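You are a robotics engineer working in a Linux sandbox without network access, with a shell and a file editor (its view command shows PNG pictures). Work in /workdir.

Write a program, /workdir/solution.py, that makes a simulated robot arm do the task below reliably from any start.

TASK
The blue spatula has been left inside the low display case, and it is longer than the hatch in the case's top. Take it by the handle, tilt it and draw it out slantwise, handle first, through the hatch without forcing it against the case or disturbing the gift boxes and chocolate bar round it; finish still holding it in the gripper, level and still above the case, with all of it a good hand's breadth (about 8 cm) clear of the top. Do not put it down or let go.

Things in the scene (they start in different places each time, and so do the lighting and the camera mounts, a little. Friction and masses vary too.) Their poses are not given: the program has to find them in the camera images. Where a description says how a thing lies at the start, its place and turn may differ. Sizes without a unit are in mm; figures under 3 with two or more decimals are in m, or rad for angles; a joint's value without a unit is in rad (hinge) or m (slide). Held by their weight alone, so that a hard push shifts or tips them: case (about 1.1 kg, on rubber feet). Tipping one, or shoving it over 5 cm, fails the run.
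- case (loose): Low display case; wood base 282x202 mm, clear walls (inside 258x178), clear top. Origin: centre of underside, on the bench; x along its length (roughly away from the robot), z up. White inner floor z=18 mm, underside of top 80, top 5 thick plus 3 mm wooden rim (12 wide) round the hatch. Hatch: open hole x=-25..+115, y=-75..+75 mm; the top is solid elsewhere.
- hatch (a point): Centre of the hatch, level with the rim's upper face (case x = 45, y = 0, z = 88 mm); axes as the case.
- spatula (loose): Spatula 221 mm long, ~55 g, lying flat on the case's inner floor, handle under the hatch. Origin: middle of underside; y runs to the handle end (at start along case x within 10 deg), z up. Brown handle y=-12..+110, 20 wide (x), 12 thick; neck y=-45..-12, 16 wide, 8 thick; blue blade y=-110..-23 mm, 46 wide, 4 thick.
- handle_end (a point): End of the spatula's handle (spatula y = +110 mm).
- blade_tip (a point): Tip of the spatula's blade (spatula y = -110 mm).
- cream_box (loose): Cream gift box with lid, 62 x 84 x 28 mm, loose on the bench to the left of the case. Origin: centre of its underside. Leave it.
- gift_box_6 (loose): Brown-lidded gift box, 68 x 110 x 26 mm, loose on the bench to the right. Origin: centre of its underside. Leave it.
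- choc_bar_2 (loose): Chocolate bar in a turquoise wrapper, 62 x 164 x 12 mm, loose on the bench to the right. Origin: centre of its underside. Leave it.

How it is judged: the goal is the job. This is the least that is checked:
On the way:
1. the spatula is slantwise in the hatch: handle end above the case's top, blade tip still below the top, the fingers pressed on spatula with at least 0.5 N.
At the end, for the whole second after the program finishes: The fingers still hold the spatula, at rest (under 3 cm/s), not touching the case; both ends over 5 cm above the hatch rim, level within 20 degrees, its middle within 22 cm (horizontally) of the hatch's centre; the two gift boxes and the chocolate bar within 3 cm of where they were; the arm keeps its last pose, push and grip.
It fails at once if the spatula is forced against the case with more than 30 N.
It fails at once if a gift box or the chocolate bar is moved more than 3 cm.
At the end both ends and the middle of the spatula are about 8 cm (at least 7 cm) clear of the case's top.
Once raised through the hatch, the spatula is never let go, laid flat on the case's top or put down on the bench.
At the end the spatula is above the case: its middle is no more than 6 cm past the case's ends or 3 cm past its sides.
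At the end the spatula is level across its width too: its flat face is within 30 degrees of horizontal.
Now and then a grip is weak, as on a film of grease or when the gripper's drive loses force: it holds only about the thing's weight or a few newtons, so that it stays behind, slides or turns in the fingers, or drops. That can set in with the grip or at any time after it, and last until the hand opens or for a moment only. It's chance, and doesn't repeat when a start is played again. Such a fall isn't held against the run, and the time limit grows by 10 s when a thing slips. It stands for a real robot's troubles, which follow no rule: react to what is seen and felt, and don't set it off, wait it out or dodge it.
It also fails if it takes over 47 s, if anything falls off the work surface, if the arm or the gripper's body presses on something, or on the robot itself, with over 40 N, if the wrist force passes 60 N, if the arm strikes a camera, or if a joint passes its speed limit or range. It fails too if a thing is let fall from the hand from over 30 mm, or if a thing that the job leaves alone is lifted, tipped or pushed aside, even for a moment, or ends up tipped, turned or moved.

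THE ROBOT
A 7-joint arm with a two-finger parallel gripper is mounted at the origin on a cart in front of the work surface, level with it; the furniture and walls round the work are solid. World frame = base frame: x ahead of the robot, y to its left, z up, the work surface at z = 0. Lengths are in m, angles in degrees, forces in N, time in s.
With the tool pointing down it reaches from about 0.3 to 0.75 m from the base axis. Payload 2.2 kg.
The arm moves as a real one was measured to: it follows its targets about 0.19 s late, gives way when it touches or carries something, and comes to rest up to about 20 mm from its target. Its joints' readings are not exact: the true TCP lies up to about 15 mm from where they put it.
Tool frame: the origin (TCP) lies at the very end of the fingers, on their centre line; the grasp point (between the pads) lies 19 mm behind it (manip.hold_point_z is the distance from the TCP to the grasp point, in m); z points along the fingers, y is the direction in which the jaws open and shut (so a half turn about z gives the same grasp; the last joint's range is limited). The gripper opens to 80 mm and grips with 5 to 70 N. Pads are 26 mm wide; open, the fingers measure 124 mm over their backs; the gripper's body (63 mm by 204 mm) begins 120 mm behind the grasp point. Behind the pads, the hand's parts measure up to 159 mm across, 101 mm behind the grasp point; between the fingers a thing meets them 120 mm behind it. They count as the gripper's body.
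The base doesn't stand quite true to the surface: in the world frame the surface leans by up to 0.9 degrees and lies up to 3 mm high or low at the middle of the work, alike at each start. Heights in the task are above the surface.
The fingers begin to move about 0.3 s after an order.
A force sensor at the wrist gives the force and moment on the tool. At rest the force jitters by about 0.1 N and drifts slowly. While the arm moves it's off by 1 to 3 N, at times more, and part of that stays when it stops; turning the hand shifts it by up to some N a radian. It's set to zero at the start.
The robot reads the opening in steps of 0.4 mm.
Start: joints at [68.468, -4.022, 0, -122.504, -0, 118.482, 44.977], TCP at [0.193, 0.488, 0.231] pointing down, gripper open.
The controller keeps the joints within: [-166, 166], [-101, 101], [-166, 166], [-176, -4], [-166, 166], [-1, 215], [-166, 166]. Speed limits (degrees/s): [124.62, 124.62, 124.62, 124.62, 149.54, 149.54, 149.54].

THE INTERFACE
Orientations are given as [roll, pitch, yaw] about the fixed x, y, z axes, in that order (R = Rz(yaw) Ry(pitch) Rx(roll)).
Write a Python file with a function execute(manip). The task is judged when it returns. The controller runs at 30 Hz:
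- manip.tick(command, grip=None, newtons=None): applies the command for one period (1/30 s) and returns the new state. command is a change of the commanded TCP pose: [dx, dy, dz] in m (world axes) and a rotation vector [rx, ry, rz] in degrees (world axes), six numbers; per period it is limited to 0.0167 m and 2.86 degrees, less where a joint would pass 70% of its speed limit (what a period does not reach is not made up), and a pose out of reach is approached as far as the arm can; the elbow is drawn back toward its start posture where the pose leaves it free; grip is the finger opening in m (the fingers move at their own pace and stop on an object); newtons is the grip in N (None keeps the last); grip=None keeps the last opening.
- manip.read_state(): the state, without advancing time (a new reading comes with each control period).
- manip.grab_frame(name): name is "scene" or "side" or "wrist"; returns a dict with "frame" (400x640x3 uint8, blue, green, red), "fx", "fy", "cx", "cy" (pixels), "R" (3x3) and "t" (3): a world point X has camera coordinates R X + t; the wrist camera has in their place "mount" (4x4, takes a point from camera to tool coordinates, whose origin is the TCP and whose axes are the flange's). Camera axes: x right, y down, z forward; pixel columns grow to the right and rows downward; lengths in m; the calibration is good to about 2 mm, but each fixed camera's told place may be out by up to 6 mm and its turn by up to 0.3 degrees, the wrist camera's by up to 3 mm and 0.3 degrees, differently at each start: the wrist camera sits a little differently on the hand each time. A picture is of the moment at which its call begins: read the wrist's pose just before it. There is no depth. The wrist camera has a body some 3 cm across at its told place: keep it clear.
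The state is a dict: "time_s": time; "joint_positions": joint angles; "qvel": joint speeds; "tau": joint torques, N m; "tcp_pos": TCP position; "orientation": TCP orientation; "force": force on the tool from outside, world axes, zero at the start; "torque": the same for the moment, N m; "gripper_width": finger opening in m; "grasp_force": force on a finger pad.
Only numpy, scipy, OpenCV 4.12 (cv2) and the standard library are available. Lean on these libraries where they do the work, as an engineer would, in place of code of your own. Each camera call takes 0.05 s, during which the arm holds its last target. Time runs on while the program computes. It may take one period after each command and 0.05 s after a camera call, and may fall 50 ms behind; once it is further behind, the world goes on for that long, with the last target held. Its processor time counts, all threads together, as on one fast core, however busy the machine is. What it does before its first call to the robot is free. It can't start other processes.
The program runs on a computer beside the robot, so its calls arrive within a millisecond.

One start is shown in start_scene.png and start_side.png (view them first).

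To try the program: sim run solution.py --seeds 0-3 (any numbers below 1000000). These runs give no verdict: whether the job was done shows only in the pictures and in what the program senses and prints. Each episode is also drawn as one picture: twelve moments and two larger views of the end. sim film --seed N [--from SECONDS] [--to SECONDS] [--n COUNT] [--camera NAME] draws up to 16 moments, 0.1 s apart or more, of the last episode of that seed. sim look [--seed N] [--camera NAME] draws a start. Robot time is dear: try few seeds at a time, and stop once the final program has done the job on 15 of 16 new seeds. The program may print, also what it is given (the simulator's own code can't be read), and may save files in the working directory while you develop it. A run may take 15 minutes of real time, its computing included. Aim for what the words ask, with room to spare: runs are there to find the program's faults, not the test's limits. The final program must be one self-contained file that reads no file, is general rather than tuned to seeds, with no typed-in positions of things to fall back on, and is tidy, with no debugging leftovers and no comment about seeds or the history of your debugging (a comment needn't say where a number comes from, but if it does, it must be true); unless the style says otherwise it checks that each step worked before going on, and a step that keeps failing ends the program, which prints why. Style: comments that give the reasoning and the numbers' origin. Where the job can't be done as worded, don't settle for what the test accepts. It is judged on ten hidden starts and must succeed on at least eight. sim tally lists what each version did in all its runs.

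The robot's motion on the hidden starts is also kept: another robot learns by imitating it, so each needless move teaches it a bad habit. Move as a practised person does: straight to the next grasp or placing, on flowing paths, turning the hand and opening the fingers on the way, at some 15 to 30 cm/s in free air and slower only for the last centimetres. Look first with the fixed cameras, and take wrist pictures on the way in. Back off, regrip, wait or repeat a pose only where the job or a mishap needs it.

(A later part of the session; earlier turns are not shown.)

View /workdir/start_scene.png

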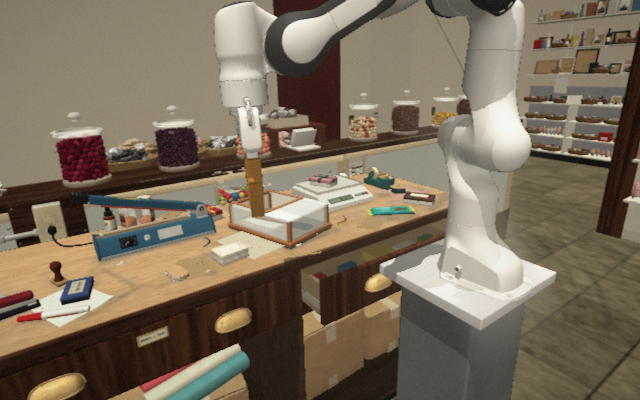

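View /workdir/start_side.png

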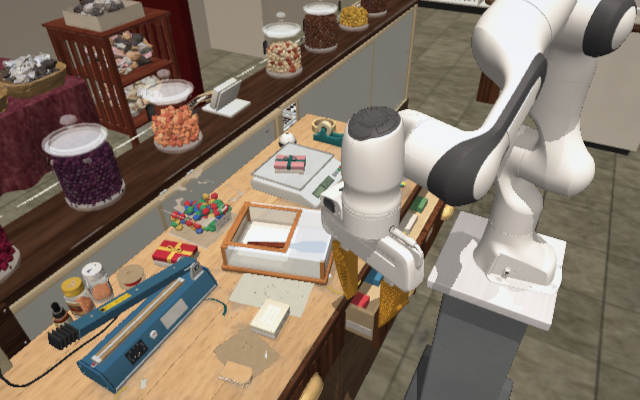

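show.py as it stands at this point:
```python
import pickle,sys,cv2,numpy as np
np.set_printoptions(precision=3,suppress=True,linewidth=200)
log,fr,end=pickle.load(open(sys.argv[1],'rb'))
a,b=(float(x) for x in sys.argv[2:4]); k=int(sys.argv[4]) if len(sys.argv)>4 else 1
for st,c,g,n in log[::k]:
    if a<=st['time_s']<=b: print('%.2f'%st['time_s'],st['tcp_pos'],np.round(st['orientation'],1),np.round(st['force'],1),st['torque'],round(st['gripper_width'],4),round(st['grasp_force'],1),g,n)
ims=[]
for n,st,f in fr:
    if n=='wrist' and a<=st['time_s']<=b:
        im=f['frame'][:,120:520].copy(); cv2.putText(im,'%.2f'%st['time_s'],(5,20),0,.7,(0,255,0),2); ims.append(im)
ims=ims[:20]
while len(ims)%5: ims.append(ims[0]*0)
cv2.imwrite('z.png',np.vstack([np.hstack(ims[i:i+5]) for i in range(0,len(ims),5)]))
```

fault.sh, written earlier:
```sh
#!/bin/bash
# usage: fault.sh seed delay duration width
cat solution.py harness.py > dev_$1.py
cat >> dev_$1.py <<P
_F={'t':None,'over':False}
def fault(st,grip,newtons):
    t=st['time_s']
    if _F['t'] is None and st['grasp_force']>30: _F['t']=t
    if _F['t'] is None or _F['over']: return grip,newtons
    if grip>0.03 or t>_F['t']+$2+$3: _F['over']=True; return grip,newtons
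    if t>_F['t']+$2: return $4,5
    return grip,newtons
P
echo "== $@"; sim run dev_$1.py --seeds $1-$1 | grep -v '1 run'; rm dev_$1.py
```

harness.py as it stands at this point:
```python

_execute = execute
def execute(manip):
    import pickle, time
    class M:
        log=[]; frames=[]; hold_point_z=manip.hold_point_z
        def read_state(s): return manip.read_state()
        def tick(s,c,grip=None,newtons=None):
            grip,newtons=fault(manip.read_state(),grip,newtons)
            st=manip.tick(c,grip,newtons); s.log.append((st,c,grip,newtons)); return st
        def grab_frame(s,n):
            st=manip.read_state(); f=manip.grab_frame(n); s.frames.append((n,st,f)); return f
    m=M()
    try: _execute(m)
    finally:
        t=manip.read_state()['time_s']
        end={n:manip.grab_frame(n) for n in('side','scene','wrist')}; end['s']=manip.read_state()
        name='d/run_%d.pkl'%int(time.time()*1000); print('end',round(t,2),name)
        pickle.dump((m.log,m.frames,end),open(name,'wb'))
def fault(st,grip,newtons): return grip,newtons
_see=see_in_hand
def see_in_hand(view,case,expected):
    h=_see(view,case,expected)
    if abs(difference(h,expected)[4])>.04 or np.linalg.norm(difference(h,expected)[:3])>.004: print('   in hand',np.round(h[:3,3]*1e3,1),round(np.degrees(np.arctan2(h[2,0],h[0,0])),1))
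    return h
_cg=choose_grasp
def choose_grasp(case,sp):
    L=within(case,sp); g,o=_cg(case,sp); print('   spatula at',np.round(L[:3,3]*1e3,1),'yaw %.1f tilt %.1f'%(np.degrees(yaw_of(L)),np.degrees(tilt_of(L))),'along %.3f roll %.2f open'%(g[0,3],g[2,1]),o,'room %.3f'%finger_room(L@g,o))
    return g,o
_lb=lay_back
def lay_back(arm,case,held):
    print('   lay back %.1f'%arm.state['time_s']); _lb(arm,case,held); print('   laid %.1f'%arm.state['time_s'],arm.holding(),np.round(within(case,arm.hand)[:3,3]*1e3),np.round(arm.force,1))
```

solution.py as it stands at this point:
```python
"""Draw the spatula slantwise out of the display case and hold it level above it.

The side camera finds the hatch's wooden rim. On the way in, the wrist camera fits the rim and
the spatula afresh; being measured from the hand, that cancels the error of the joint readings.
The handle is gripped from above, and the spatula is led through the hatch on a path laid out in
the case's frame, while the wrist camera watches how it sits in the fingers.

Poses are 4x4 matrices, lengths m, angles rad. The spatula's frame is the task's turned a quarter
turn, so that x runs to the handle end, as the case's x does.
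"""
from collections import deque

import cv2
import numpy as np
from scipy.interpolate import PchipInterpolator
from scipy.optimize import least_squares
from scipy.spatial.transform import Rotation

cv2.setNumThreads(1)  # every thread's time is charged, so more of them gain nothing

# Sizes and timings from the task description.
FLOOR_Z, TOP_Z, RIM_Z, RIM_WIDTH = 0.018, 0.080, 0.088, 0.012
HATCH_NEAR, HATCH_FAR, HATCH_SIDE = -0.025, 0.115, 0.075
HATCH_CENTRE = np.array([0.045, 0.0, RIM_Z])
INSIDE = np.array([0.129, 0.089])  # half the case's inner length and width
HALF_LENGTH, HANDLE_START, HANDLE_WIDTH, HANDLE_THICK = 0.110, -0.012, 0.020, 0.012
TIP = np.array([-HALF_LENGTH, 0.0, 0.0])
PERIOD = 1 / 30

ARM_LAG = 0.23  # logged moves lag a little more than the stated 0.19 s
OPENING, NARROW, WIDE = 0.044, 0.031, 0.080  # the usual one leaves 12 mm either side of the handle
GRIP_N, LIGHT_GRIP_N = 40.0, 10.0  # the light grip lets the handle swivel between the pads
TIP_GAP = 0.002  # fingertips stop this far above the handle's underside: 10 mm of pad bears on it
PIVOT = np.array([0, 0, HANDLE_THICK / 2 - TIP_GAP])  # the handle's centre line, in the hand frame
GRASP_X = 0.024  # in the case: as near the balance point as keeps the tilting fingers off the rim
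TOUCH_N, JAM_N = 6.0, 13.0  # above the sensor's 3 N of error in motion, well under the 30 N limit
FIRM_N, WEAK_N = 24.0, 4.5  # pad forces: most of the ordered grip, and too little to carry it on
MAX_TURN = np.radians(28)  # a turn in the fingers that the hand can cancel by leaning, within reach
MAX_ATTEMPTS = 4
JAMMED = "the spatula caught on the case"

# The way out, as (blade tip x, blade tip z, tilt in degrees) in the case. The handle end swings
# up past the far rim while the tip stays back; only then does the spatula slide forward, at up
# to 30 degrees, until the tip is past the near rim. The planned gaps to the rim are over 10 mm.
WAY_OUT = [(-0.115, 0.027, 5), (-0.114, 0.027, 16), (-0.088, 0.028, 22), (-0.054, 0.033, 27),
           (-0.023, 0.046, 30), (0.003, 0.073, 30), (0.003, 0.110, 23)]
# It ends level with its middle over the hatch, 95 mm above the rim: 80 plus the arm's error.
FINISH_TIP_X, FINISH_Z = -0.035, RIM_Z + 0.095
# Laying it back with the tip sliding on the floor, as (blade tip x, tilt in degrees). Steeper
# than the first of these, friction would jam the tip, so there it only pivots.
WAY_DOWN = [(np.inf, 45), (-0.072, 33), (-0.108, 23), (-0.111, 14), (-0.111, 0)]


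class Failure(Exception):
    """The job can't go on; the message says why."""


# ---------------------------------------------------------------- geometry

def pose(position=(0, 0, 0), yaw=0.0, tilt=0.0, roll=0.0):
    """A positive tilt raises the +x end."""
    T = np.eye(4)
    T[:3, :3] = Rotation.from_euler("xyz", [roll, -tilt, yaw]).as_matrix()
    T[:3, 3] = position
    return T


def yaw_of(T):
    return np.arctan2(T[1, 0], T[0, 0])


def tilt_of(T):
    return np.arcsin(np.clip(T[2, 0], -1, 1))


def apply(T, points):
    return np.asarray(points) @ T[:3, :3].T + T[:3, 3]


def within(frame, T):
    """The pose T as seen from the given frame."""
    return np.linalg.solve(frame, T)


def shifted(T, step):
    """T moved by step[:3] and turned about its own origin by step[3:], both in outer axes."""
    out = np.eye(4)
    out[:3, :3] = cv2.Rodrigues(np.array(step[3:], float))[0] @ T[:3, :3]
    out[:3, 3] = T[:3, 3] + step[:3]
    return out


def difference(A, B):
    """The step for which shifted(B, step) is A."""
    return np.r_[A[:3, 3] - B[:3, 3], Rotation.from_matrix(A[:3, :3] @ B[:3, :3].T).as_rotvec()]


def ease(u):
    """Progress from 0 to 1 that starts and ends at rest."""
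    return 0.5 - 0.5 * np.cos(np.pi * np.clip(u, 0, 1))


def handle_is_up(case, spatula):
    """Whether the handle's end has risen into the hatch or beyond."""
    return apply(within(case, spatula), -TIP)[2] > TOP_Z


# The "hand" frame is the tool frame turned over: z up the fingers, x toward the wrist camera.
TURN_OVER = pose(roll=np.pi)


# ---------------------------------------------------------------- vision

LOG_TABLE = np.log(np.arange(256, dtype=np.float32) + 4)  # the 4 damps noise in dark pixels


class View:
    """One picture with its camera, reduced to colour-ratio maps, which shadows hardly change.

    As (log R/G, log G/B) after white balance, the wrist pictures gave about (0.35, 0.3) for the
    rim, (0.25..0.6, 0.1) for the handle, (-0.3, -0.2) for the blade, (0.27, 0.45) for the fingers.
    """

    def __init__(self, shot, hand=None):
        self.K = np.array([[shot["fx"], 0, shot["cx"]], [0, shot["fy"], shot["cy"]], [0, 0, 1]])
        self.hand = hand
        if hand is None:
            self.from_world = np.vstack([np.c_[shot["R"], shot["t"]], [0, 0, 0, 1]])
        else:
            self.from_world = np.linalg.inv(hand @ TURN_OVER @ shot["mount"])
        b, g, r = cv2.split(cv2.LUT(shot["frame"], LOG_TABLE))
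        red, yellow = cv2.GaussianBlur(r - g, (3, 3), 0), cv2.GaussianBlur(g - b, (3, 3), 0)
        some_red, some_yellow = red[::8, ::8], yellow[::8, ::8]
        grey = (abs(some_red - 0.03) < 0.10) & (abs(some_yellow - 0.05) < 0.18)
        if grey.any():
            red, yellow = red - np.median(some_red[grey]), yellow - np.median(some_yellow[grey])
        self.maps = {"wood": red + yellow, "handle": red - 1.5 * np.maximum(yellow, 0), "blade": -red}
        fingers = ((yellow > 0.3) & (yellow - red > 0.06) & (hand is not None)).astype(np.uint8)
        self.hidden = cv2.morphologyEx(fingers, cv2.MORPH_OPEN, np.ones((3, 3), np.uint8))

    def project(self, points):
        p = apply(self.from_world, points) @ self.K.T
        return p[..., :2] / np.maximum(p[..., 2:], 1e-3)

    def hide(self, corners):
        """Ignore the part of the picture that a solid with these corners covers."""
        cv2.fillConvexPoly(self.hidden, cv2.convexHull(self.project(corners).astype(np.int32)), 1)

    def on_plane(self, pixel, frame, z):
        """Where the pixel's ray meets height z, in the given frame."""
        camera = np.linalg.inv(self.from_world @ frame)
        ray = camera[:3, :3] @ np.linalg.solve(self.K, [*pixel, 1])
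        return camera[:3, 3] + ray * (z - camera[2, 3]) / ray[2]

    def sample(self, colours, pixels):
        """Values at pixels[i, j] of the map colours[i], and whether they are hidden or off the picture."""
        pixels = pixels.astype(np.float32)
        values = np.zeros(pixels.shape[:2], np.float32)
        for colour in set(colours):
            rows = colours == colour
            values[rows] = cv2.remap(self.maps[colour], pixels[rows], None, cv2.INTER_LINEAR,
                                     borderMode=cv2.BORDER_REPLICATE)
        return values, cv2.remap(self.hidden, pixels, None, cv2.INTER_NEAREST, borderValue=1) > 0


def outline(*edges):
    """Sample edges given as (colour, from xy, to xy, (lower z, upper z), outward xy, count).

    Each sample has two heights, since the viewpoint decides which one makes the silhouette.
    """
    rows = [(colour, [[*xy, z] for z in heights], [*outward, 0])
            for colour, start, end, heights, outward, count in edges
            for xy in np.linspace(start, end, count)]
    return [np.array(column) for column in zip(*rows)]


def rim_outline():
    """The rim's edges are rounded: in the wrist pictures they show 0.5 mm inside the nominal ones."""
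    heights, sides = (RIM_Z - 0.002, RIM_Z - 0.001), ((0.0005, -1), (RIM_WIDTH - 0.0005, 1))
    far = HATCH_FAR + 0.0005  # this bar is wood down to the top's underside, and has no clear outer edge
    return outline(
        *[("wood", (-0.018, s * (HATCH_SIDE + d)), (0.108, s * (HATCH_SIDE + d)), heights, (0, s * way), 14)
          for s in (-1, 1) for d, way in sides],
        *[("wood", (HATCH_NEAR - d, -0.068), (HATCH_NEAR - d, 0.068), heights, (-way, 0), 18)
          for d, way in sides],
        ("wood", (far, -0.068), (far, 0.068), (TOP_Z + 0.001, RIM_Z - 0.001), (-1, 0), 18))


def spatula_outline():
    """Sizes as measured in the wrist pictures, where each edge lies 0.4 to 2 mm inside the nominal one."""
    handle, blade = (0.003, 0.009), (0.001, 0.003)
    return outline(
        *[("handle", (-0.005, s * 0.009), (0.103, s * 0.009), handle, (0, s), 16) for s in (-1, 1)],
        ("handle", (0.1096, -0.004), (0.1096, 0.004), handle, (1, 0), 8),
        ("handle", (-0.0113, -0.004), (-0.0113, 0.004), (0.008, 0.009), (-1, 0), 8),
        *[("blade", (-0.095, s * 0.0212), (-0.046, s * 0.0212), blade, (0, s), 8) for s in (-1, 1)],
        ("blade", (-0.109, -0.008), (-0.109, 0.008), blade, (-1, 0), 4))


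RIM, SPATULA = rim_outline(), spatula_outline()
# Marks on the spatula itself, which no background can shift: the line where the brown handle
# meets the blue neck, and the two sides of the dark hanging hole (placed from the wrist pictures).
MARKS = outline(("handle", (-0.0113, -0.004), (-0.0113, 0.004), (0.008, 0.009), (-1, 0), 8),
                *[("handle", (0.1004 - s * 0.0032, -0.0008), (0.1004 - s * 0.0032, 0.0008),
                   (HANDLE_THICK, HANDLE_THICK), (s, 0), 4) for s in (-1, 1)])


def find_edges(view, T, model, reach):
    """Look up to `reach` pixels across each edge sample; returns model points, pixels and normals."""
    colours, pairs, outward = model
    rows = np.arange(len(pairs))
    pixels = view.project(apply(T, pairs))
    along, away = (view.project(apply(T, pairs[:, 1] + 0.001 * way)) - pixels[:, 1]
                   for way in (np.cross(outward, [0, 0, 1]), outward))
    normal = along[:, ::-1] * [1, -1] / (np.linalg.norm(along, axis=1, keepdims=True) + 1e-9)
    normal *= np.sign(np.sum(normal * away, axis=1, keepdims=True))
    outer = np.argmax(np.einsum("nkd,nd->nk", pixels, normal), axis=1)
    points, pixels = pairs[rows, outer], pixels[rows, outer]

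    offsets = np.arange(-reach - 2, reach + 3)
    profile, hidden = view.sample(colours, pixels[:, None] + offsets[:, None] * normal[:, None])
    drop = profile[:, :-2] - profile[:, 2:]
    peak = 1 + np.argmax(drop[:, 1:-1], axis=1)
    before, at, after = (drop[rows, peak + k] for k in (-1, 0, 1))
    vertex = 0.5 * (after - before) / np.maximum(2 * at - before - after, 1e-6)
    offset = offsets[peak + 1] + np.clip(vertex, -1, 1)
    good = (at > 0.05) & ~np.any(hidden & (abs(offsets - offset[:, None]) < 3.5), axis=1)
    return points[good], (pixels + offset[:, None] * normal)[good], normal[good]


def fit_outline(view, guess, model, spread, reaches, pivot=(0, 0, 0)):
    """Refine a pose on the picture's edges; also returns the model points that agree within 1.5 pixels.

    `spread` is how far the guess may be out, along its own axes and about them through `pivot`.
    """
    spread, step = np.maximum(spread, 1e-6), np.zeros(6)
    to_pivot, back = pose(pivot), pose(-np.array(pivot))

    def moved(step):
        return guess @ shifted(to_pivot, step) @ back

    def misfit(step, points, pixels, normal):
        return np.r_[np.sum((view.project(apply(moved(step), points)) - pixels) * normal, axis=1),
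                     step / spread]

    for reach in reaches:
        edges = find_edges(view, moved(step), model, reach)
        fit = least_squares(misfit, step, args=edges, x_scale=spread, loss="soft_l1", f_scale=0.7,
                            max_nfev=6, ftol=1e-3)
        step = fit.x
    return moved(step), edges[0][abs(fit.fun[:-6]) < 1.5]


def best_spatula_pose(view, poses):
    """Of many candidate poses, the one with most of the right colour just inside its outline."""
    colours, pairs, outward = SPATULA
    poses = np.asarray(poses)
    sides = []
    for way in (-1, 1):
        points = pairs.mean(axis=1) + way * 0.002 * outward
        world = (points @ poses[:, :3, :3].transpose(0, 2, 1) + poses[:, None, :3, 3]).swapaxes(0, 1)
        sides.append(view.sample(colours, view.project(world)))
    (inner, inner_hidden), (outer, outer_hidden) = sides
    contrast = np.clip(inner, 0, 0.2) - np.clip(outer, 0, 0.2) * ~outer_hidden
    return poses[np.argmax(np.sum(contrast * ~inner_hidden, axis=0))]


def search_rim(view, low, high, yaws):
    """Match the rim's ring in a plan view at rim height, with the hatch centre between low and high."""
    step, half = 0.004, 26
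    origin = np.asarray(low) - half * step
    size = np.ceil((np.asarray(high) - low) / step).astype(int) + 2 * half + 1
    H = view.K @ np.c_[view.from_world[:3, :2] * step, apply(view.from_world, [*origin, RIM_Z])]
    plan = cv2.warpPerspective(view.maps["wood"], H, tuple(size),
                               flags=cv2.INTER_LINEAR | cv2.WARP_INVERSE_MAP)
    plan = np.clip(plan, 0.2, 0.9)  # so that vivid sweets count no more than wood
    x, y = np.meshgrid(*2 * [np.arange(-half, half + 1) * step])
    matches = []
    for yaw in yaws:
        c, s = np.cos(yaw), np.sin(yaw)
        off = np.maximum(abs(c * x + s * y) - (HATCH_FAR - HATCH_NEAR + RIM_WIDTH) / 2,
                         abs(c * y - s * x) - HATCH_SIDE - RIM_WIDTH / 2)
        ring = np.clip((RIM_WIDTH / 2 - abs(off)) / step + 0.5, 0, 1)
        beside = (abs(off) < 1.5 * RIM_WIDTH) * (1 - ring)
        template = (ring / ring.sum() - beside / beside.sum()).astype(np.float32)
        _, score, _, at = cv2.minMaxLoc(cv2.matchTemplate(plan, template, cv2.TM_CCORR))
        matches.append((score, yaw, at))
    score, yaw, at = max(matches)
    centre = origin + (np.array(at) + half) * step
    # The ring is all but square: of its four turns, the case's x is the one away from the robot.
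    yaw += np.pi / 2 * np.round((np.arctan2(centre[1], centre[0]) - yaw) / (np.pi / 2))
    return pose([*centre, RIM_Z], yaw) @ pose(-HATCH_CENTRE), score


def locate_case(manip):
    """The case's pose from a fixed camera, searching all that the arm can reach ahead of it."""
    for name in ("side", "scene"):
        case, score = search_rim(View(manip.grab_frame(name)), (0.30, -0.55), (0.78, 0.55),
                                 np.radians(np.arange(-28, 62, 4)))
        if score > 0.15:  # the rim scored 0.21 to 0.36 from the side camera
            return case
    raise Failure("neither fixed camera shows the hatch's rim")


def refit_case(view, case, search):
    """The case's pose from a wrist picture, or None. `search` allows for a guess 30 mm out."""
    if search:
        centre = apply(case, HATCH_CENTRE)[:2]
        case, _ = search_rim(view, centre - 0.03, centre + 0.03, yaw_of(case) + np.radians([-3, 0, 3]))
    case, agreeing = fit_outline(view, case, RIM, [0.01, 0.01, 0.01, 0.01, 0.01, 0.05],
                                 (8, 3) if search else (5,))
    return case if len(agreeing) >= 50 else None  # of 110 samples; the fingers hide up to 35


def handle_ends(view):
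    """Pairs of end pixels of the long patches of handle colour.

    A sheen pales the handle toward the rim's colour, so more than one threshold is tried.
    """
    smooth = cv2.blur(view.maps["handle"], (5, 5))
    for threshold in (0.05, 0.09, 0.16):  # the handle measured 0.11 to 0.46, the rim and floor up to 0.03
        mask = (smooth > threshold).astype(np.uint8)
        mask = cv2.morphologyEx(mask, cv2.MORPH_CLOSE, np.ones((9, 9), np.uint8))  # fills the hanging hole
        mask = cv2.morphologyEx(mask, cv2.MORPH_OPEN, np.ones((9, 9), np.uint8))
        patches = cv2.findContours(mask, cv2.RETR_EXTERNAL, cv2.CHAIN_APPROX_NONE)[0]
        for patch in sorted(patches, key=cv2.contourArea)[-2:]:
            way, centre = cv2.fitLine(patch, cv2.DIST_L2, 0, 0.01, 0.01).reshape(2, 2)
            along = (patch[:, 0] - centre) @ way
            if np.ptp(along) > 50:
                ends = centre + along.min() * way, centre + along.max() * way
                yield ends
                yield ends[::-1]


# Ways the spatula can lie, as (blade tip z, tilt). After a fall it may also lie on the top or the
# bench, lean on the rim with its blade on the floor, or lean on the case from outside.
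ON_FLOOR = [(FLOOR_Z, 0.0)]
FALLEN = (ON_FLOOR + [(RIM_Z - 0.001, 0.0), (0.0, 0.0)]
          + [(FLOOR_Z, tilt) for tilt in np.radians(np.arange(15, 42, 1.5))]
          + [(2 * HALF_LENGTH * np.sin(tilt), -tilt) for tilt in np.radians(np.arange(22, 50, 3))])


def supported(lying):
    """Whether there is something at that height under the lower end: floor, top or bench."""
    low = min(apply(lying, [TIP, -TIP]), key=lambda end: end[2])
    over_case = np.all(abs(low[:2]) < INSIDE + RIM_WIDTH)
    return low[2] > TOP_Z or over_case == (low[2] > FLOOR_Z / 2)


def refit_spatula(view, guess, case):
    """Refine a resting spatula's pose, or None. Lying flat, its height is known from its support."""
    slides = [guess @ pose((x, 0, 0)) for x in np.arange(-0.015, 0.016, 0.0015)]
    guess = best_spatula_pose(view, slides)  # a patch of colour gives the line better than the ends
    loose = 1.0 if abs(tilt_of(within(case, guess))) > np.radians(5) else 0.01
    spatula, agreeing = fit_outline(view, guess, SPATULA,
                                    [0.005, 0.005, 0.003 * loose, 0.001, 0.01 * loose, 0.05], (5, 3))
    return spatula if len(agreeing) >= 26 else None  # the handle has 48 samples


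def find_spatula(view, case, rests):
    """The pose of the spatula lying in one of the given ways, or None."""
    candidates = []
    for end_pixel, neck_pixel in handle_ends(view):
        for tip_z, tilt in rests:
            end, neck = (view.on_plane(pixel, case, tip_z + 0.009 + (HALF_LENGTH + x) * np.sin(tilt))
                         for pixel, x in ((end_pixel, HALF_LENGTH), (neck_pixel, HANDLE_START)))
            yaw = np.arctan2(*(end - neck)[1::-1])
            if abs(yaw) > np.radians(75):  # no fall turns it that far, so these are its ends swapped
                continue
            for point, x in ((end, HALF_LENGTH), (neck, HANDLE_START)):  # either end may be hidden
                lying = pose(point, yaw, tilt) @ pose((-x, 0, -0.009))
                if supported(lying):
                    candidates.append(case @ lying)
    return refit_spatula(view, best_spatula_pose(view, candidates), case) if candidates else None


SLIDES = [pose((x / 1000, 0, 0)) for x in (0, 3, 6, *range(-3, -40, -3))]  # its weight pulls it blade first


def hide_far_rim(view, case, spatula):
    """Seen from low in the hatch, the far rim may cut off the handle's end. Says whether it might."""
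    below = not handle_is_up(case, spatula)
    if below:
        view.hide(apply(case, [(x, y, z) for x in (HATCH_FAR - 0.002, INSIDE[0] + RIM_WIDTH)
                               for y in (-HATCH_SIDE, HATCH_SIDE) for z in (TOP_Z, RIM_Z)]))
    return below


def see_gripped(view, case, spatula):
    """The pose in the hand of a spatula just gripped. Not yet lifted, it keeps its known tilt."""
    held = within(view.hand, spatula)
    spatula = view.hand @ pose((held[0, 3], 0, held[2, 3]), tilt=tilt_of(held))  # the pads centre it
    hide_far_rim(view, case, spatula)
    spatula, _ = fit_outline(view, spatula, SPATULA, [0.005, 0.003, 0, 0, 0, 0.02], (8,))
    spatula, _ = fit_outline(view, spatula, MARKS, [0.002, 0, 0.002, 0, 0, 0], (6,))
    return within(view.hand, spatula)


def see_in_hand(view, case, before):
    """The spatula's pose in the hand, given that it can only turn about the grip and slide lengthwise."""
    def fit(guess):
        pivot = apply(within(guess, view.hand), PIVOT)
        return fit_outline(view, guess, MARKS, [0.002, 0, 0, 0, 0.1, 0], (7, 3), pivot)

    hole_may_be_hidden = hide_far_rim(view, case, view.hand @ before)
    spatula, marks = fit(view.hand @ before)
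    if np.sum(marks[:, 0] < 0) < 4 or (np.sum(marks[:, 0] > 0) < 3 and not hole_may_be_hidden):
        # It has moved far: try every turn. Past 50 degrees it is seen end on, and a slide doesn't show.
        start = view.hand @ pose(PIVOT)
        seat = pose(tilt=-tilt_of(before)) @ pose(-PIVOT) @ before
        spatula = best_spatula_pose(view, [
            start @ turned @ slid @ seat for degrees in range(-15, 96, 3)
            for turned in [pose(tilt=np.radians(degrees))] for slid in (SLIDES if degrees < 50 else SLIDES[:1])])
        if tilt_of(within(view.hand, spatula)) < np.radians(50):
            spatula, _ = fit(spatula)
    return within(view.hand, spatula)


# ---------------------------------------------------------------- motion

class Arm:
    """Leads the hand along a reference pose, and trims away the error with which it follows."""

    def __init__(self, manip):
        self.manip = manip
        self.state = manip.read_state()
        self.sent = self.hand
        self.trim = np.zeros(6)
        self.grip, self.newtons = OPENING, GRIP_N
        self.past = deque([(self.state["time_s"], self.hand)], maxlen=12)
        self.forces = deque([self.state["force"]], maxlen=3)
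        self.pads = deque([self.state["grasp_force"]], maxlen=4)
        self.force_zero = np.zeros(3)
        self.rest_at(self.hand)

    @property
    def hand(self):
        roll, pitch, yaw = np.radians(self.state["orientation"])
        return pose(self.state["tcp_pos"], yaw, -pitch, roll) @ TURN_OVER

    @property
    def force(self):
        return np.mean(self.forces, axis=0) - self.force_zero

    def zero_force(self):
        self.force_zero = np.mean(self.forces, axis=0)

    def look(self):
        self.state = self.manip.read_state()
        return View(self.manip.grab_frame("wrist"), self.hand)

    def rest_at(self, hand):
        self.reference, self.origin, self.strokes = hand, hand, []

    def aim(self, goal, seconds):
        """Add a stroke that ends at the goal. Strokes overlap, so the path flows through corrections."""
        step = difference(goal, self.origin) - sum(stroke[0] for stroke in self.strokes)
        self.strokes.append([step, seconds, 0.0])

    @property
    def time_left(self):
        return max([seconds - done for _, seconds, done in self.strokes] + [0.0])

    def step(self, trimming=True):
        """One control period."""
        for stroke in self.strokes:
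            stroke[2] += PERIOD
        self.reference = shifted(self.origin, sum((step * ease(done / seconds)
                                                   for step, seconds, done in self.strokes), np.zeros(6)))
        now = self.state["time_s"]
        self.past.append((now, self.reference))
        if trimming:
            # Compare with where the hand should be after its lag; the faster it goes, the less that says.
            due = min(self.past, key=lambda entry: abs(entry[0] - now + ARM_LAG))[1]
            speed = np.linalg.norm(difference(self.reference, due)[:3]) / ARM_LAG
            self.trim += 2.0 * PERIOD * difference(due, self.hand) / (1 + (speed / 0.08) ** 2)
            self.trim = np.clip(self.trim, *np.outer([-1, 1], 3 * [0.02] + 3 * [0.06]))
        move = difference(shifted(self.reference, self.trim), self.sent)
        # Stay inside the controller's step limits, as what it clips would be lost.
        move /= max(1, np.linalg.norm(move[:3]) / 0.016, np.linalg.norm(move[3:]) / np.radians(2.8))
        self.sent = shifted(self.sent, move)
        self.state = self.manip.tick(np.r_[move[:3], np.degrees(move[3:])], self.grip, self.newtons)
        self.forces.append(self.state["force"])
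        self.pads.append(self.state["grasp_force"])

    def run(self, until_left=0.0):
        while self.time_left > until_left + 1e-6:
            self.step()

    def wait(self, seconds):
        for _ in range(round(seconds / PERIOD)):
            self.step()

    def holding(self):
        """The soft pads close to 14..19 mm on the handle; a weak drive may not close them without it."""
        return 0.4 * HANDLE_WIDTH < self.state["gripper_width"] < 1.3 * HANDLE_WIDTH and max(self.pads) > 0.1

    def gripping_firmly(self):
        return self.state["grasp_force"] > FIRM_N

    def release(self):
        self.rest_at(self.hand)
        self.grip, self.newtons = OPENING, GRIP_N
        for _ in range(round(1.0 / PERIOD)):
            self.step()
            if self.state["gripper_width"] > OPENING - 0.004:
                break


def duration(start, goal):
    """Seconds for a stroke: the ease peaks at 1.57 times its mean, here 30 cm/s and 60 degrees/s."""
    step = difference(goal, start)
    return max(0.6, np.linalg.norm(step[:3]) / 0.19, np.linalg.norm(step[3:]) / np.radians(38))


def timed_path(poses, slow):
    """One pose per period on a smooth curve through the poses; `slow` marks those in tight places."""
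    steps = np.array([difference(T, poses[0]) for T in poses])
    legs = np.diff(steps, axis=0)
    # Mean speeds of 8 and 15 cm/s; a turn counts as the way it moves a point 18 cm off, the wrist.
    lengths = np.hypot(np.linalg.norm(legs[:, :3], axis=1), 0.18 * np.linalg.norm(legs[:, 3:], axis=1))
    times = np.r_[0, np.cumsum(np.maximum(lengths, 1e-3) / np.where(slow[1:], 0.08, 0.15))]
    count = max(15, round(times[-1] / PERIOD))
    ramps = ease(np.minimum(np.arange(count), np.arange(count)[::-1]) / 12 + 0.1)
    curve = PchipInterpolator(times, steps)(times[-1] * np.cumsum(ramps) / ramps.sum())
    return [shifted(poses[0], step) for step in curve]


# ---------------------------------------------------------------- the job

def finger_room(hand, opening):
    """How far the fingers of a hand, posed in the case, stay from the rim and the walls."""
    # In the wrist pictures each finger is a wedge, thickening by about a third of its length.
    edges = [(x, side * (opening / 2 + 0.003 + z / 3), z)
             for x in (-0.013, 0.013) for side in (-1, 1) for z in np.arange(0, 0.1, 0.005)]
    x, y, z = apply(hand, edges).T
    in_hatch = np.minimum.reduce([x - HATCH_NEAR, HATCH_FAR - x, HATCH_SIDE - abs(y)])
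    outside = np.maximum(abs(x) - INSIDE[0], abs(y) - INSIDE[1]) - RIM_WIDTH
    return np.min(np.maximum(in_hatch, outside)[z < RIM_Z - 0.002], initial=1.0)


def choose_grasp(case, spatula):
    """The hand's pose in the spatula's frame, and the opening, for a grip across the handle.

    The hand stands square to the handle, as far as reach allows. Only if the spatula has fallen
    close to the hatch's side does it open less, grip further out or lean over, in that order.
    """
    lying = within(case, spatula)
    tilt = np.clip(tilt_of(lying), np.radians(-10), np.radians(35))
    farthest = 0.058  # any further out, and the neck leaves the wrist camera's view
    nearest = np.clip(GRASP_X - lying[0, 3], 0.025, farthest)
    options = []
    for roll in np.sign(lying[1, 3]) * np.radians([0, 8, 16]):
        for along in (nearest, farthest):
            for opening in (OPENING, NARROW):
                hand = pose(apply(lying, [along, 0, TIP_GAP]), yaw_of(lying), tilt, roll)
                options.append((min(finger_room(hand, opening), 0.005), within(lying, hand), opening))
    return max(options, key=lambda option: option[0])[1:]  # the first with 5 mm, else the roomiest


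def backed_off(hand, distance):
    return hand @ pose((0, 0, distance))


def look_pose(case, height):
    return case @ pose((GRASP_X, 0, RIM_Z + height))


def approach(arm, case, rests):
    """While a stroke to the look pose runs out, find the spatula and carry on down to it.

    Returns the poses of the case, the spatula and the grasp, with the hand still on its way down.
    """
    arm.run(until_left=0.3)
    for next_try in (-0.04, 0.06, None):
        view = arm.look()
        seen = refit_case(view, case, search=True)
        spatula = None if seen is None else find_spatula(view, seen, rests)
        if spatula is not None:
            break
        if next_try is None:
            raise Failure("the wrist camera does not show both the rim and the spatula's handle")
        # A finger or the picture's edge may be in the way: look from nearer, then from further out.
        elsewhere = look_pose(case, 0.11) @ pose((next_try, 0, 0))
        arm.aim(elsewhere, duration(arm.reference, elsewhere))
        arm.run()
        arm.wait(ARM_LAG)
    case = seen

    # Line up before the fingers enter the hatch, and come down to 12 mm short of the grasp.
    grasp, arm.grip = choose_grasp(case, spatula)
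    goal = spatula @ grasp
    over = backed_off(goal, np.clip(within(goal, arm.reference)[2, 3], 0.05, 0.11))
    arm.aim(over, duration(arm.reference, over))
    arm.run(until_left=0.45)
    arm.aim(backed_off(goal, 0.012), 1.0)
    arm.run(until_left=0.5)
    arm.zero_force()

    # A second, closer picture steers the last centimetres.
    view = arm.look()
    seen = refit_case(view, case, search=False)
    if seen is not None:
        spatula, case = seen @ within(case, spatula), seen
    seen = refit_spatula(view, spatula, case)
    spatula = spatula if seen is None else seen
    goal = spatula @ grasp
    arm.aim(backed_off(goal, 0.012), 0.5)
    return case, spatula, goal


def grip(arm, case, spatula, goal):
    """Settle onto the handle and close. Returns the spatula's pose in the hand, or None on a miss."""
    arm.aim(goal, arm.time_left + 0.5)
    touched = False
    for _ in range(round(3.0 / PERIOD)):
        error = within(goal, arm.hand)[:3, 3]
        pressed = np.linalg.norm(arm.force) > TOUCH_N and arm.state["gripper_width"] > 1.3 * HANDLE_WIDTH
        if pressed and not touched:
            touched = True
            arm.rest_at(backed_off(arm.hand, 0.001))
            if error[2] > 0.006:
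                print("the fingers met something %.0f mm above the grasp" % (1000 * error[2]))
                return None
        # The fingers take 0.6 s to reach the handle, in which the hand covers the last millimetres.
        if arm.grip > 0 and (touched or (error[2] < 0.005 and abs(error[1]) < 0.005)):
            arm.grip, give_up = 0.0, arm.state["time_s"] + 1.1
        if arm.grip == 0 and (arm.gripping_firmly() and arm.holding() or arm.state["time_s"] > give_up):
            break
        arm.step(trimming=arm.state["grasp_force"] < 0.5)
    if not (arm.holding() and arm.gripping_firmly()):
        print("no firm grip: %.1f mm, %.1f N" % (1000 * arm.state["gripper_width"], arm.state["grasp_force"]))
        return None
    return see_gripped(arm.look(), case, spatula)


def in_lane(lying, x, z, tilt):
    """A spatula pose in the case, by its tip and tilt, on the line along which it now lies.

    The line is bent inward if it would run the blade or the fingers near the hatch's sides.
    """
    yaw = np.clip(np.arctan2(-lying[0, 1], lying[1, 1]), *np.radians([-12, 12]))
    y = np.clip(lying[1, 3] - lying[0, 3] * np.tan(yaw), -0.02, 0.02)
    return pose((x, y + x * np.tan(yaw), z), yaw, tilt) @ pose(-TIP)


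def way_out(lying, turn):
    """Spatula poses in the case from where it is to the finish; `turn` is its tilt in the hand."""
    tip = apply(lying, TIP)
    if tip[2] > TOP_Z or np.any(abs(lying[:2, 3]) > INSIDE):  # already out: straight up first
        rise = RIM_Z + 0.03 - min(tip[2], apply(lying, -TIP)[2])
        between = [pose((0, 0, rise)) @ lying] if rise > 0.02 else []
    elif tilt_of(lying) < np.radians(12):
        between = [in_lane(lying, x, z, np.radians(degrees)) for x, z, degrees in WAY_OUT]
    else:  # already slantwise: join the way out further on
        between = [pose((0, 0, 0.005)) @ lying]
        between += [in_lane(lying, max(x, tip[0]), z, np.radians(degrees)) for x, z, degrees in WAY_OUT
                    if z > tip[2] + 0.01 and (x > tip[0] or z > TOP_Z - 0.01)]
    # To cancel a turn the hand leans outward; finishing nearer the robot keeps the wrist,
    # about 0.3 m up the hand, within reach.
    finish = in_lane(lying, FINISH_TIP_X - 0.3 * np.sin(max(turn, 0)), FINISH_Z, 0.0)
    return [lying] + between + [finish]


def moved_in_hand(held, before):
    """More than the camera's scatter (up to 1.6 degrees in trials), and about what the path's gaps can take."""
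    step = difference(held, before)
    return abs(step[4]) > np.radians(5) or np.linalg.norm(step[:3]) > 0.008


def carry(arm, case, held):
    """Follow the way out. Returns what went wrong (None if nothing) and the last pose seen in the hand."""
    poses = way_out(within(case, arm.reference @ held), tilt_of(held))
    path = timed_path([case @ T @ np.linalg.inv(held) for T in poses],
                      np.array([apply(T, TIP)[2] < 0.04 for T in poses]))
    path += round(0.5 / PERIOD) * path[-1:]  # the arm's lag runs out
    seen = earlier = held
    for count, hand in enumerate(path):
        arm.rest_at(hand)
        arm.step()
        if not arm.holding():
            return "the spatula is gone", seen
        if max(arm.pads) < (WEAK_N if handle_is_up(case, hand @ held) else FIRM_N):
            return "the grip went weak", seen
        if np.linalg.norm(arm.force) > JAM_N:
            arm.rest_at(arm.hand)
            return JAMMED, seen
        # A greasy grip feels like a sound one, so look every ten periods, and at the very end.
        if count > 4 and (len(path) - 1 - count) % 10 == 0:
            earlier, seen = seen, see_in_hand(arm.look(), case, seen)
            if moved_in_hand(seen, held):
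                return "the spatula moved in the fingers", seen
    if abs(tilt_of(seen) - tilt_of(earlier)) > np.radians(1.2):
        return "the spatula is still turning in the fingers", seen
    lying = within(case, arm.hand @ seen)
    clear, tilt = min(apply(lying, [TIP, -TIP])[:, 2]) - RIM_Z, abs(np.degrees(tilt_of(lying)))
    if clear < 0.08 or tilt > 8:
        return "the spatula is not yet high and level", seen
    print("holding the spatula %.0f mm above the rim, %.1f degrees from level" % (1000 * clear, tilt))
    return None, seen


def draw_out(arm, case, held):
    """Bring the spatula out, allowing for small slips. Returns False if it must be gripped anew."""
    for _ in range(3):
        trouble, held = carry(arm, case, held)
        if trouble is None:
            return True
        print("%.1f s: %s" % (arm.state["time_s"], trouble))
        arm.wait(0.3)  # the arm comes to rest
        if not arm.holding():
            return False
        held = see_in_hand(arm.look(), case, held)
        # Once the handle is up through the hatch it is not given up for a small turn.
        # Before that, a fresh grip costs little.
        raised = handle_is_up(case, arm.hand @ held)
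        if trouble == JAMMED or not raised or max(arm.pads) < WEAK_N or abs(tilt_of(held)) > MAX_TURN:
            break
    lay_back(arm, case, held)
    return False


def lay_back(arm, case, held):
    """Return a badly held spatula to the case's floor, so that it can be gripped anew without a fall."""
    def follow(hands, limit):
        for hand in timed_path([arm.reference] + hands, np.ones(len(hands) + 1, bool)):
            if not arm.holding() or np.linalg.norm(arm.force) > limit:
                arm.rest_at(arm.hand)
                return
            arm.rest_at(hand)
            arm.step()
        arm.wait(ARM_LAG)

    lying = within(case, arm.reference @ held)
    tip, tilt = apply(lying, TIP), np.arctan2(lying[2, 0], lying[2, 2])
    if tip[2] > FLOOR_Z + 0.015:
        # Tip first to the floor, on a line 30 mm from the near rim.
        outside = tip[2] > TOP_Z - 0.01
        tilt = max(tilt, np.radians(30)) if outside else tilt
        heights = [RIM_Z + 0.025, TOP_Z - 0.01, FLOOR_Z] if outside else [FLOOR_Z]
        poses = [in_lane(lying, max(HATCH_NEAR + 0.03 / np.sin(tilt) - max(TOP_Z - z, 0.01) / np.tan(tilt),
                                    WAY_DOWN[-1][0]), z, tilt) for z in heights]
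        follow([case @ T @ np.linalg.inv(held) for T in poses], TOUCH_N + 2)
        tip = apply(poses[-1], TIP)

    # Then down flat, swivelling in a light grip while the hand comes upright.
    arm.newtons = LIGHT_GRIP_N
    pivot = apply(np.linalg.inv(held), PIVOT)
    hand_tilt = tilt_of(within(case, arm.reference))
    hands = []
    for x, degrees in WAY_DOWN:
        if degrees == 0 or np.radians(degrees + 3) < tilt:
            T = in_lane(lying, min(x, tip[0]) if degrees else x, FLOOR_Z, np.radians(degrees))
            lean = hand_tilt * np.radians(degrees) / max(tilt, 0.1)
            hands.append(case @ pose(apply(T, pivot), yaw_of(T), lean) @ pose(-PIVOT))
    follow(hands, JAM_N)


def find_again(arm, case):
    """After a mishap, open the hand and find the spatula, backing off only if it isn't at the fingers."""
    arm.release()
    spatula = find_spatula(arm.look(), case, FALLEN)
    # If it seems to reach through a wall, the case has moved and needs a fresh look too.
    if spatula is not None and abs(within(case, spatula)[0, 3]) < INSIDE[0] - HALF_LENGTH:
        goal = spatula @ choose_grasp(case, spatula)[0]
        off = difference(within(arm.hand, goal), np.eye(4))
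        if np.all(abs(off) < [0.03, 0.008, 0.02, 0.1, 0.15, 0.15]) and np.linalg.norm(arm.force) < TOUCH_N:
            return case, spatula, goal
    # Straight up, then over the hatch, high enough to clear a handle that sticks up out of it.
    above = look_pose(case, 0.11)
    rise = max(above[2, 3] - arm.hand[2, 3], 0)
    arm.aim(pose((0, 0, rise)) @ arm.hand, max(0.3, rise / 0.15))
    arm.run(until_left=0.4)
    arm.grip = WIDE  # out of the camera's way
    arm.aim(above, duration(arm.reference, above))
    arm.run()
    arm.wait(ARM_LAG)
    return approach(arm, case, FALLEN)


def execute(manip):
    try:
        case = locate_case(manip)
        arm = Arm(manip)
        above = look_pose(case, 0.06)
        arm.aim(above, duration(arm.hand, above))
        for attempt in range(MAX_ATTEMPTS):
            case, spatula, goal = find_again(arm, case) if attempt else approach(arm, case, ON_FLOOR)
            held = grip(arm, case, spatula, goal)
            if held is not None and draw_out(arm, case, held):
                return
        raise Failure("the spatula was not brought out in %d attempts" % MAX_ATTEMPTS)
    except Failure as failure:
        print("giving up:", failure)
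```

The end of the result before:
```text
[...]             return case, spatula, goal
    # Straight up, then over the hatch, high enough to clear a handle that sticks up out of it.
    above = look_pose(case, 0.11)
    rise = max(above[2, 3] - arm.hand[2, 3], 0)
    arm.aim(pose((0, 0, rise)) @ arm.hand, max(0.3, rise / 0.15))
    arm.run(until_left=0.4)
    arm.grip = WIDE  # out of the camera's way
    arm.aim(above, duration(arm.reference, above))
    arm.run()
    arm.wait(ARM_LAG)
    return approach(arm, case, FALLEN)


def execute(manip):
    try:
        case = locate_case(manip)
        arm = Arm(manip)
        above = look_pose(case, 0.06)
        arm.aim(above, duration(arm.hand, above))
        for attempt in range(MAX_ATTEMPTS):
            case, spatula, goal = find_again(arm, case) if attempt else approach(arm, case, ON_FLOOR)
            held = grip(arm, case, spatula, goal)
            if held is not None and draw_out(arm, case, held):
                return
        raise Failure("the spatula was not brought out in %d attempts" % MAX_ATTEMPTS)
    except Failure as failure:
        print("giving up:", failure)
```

```bash
cd /workdir; python3 show.py d/run_1799220318796.pkl 11.5 16 5 | cut -c1-70;  python3 - <<'E'
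s=open('solution.py').read()
def rep(a,b,n=1):
    global s
    assert s.count(a)==n,a
    s=s.replace(a,b)
i=s.index('def draw_out');j=s.index('    def follow(hands')
s=s[:i]+'''def draw_out(arm, case, held):
    """Bring the spatula out, allowing for slips. Returns False if it must be gripped anew.

    Before the handle is up through the hatch, a fresh grip is the simplest cure. After that the
    hand stays shut while there is hope: a small turn is cancelled by leaning the hand, and a
    large one by swivelling the spatula back against the case's floor.
    """
    leans_left, swivels_left = 2, 1
    while True:
        trouble, held = carry(arm, case, held)
        if trouble is None:
            return True
        print("%.1f s: %s" % (arm.state["time_s"], trouble))
        arm.wait(0.3)  # the arm comes to rest
        if not arm.holding():
            return False
        held = see_in_hand(arm.look(), case, held)
        raised = handle_is_up(case, arm.hand @ held)
        if raised and leans_left and trouble != JAMMED and max(arm.pads) > WEAK_N and abs(tilt_of(held)) < MAX_TURN:
            leans_left -= 1
            continue
        held = lay_back(arm, case, held)
        if not (raised and swivels_left and arm.holding()):
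            return False
        swivels_left -= 1
        arm.newtons = GRIP_N
        arm.wait(0.4)  # the fingers act 0.3 s after the order
        if not (arm.holding() and arm.gripping_firmly()):
            return False
        held = see_in_hand(arm.look(), case, held)


def lay_back(arm, case, held):
    """Lower a badly held spatula flat onto the case's floor. Returns how it should then sit in the hand."""
'''+s[j:]
rep("    follow(hands, JAM_N)\n","    follow(hands, JAM_N)\n    return pose(PIVOT - pivot)\n")
rep('''        if raised and leans_left and trouble != JAMMED and max(arm.pads) > WEAK_N and abs(tilt_of(held)) < MAX_TURN:
''','''        slight = trouble != JAMMED and max(arm.pads) > WEAK_N and abs(tilt_of(held)) < MAX_TURN
        if raised and slight and leans_left:
''')
open('solution.py','w').write(s)
h=open('harness.py').read()
h=h.replace("; _lb(arm,case,held);","; r=_lb(arm,case,held);").replace("np.round(arm.force,1))\n","np.round(arm.force,1)); return r\n")
open('harness.py','w').write(h)
E
./fault.sh 17 2.5 0.6 0.0189
```

View /workdir/z.png

```text
11.61 [0.492 0.193 0.029] [-179.8   -2.3  -21. ] [0.1 0.1 0.6] [-0.004
11.82 [0.494 0.198 0.029] [-179.3   -2.6  -20.6] [ 0.3 -0.3 -0. ] [0.0
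11.99 [0.498 0.202 0.031] [-178.9   -3.7  -18.3] [ 0.1  0.4 -0. ] [0.1
12.21 [0.501 0.204 0.037] [-179.    -6.4  -14.5] [ 0.2  0.1 -0.5] [ 0.
12.38 [0.501 0.203 0.046] [-179.4   -9.1  -13. ] [ 0.7 -0.7 -1. ] [ 0.
12.59 [0.495 0.203 0.06 ] [179.8 -14.3 -12.6] [ 0.   0.2 -0.3] [ 0.203
12.76 [0.49  0.202 0.07 ] [179.5 -17.5 -12.5] [ 0.3  0.3 -0.2] [ 0.25 
12.97 [0.491 0.199 0.081] [179.5 -21.4 -12.8] [-0.6 -0.3  0.1] [ 0.259
13.14 [0.497 0.197 0.088] [179.6 -23.5 -12.8] [ 0.2  0.4 -0.4] [0.293 
13.36 [0.505 0.192 0.094] [179.7 -26.  -13. ] [ 0.6  0.1 -1. ] [ 0.32 
13.53 [0.514 0.19  0.1  ] [179.8 -27.6 -13. ] [-0.3 -0.2 -1.3] [ 0.327
13.74 [0.533 0.186 0.114] [-179.9  -30.5  -13.2] [-0.5 -0.8 -0.4] [ 0.
13.91 [0.55  0.183 0.127] [-179.2  -32.2  -13.9] [ 0.2  0.3 -1.1] [0.3
14.12 [0.577 0.18  0.152] [-178.   -33.   -14.6] [ 0.6 -0.5  0.2] [0.2
14.29 [0.588 0.177 0.164] [-177.9  -30.8  -14.8] [-1.3  0.4 -0.1] [0.3
14.51 [0.592 0.171 0.18 ] [-178.8  -24.1  -14.3] [1.6 0.5 0.9] [0.234 
14.68 [0.584 0.172 0.189] [-179.3  -18.1  -14.1] [-1.  -0.3 -0.9] [ 0.
14.89 [0.569 0.175 0.2  ] [-179.3   -9.8  -13.6] [-0.2  0.9  0.7] [ 0.
15.06 [0.567 0.178 0.2  ] [-179.2   -7.3  -13.4] [ 0.2 -0.9 -0.2] [0.0
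15.28 [0.569 0.182 0.194] [-179.3   -6.5  -13.2] [ 0.7  0.2 -1.4] [ 0.
15.44 [0.568 0.183 0.192] [-179.3   -6.4  -13.1] [ 0.5 -0.4 -0.6] [0.0
== 17 2.5 0.6 0.0189
seed 17: ran (17.31 s, 0.07 s of it while the program computed)
  peaks (forces smoothed over 0.04 s; joint_speed as a share of its limit): {'wrist_N': 8.8, 'joint_speed': 0.58}
  printed:
       spatula at [-10.6  -3.   18. ] yaw 2.1 tilt -0.0 along 0.035 roll 0.00 open 0.044 room 0.026
    7.2 s: the grip went weak
       in hand [-25.4   0.1 -34.9] 51.4
       lay back 7.5
       laid 11.3 True [44. -3. 23.] [-0.8 -0.3  2.9]
       in hand [-58.2   0.   -2.4] 2.0
    holding the spatula 89 mm above the rim, 1.3 degrees from level
    end 15.78 d/run_1799220415864.pkl
seed 17 drawn, picture: /workdir/pics/film_43_17.png
```

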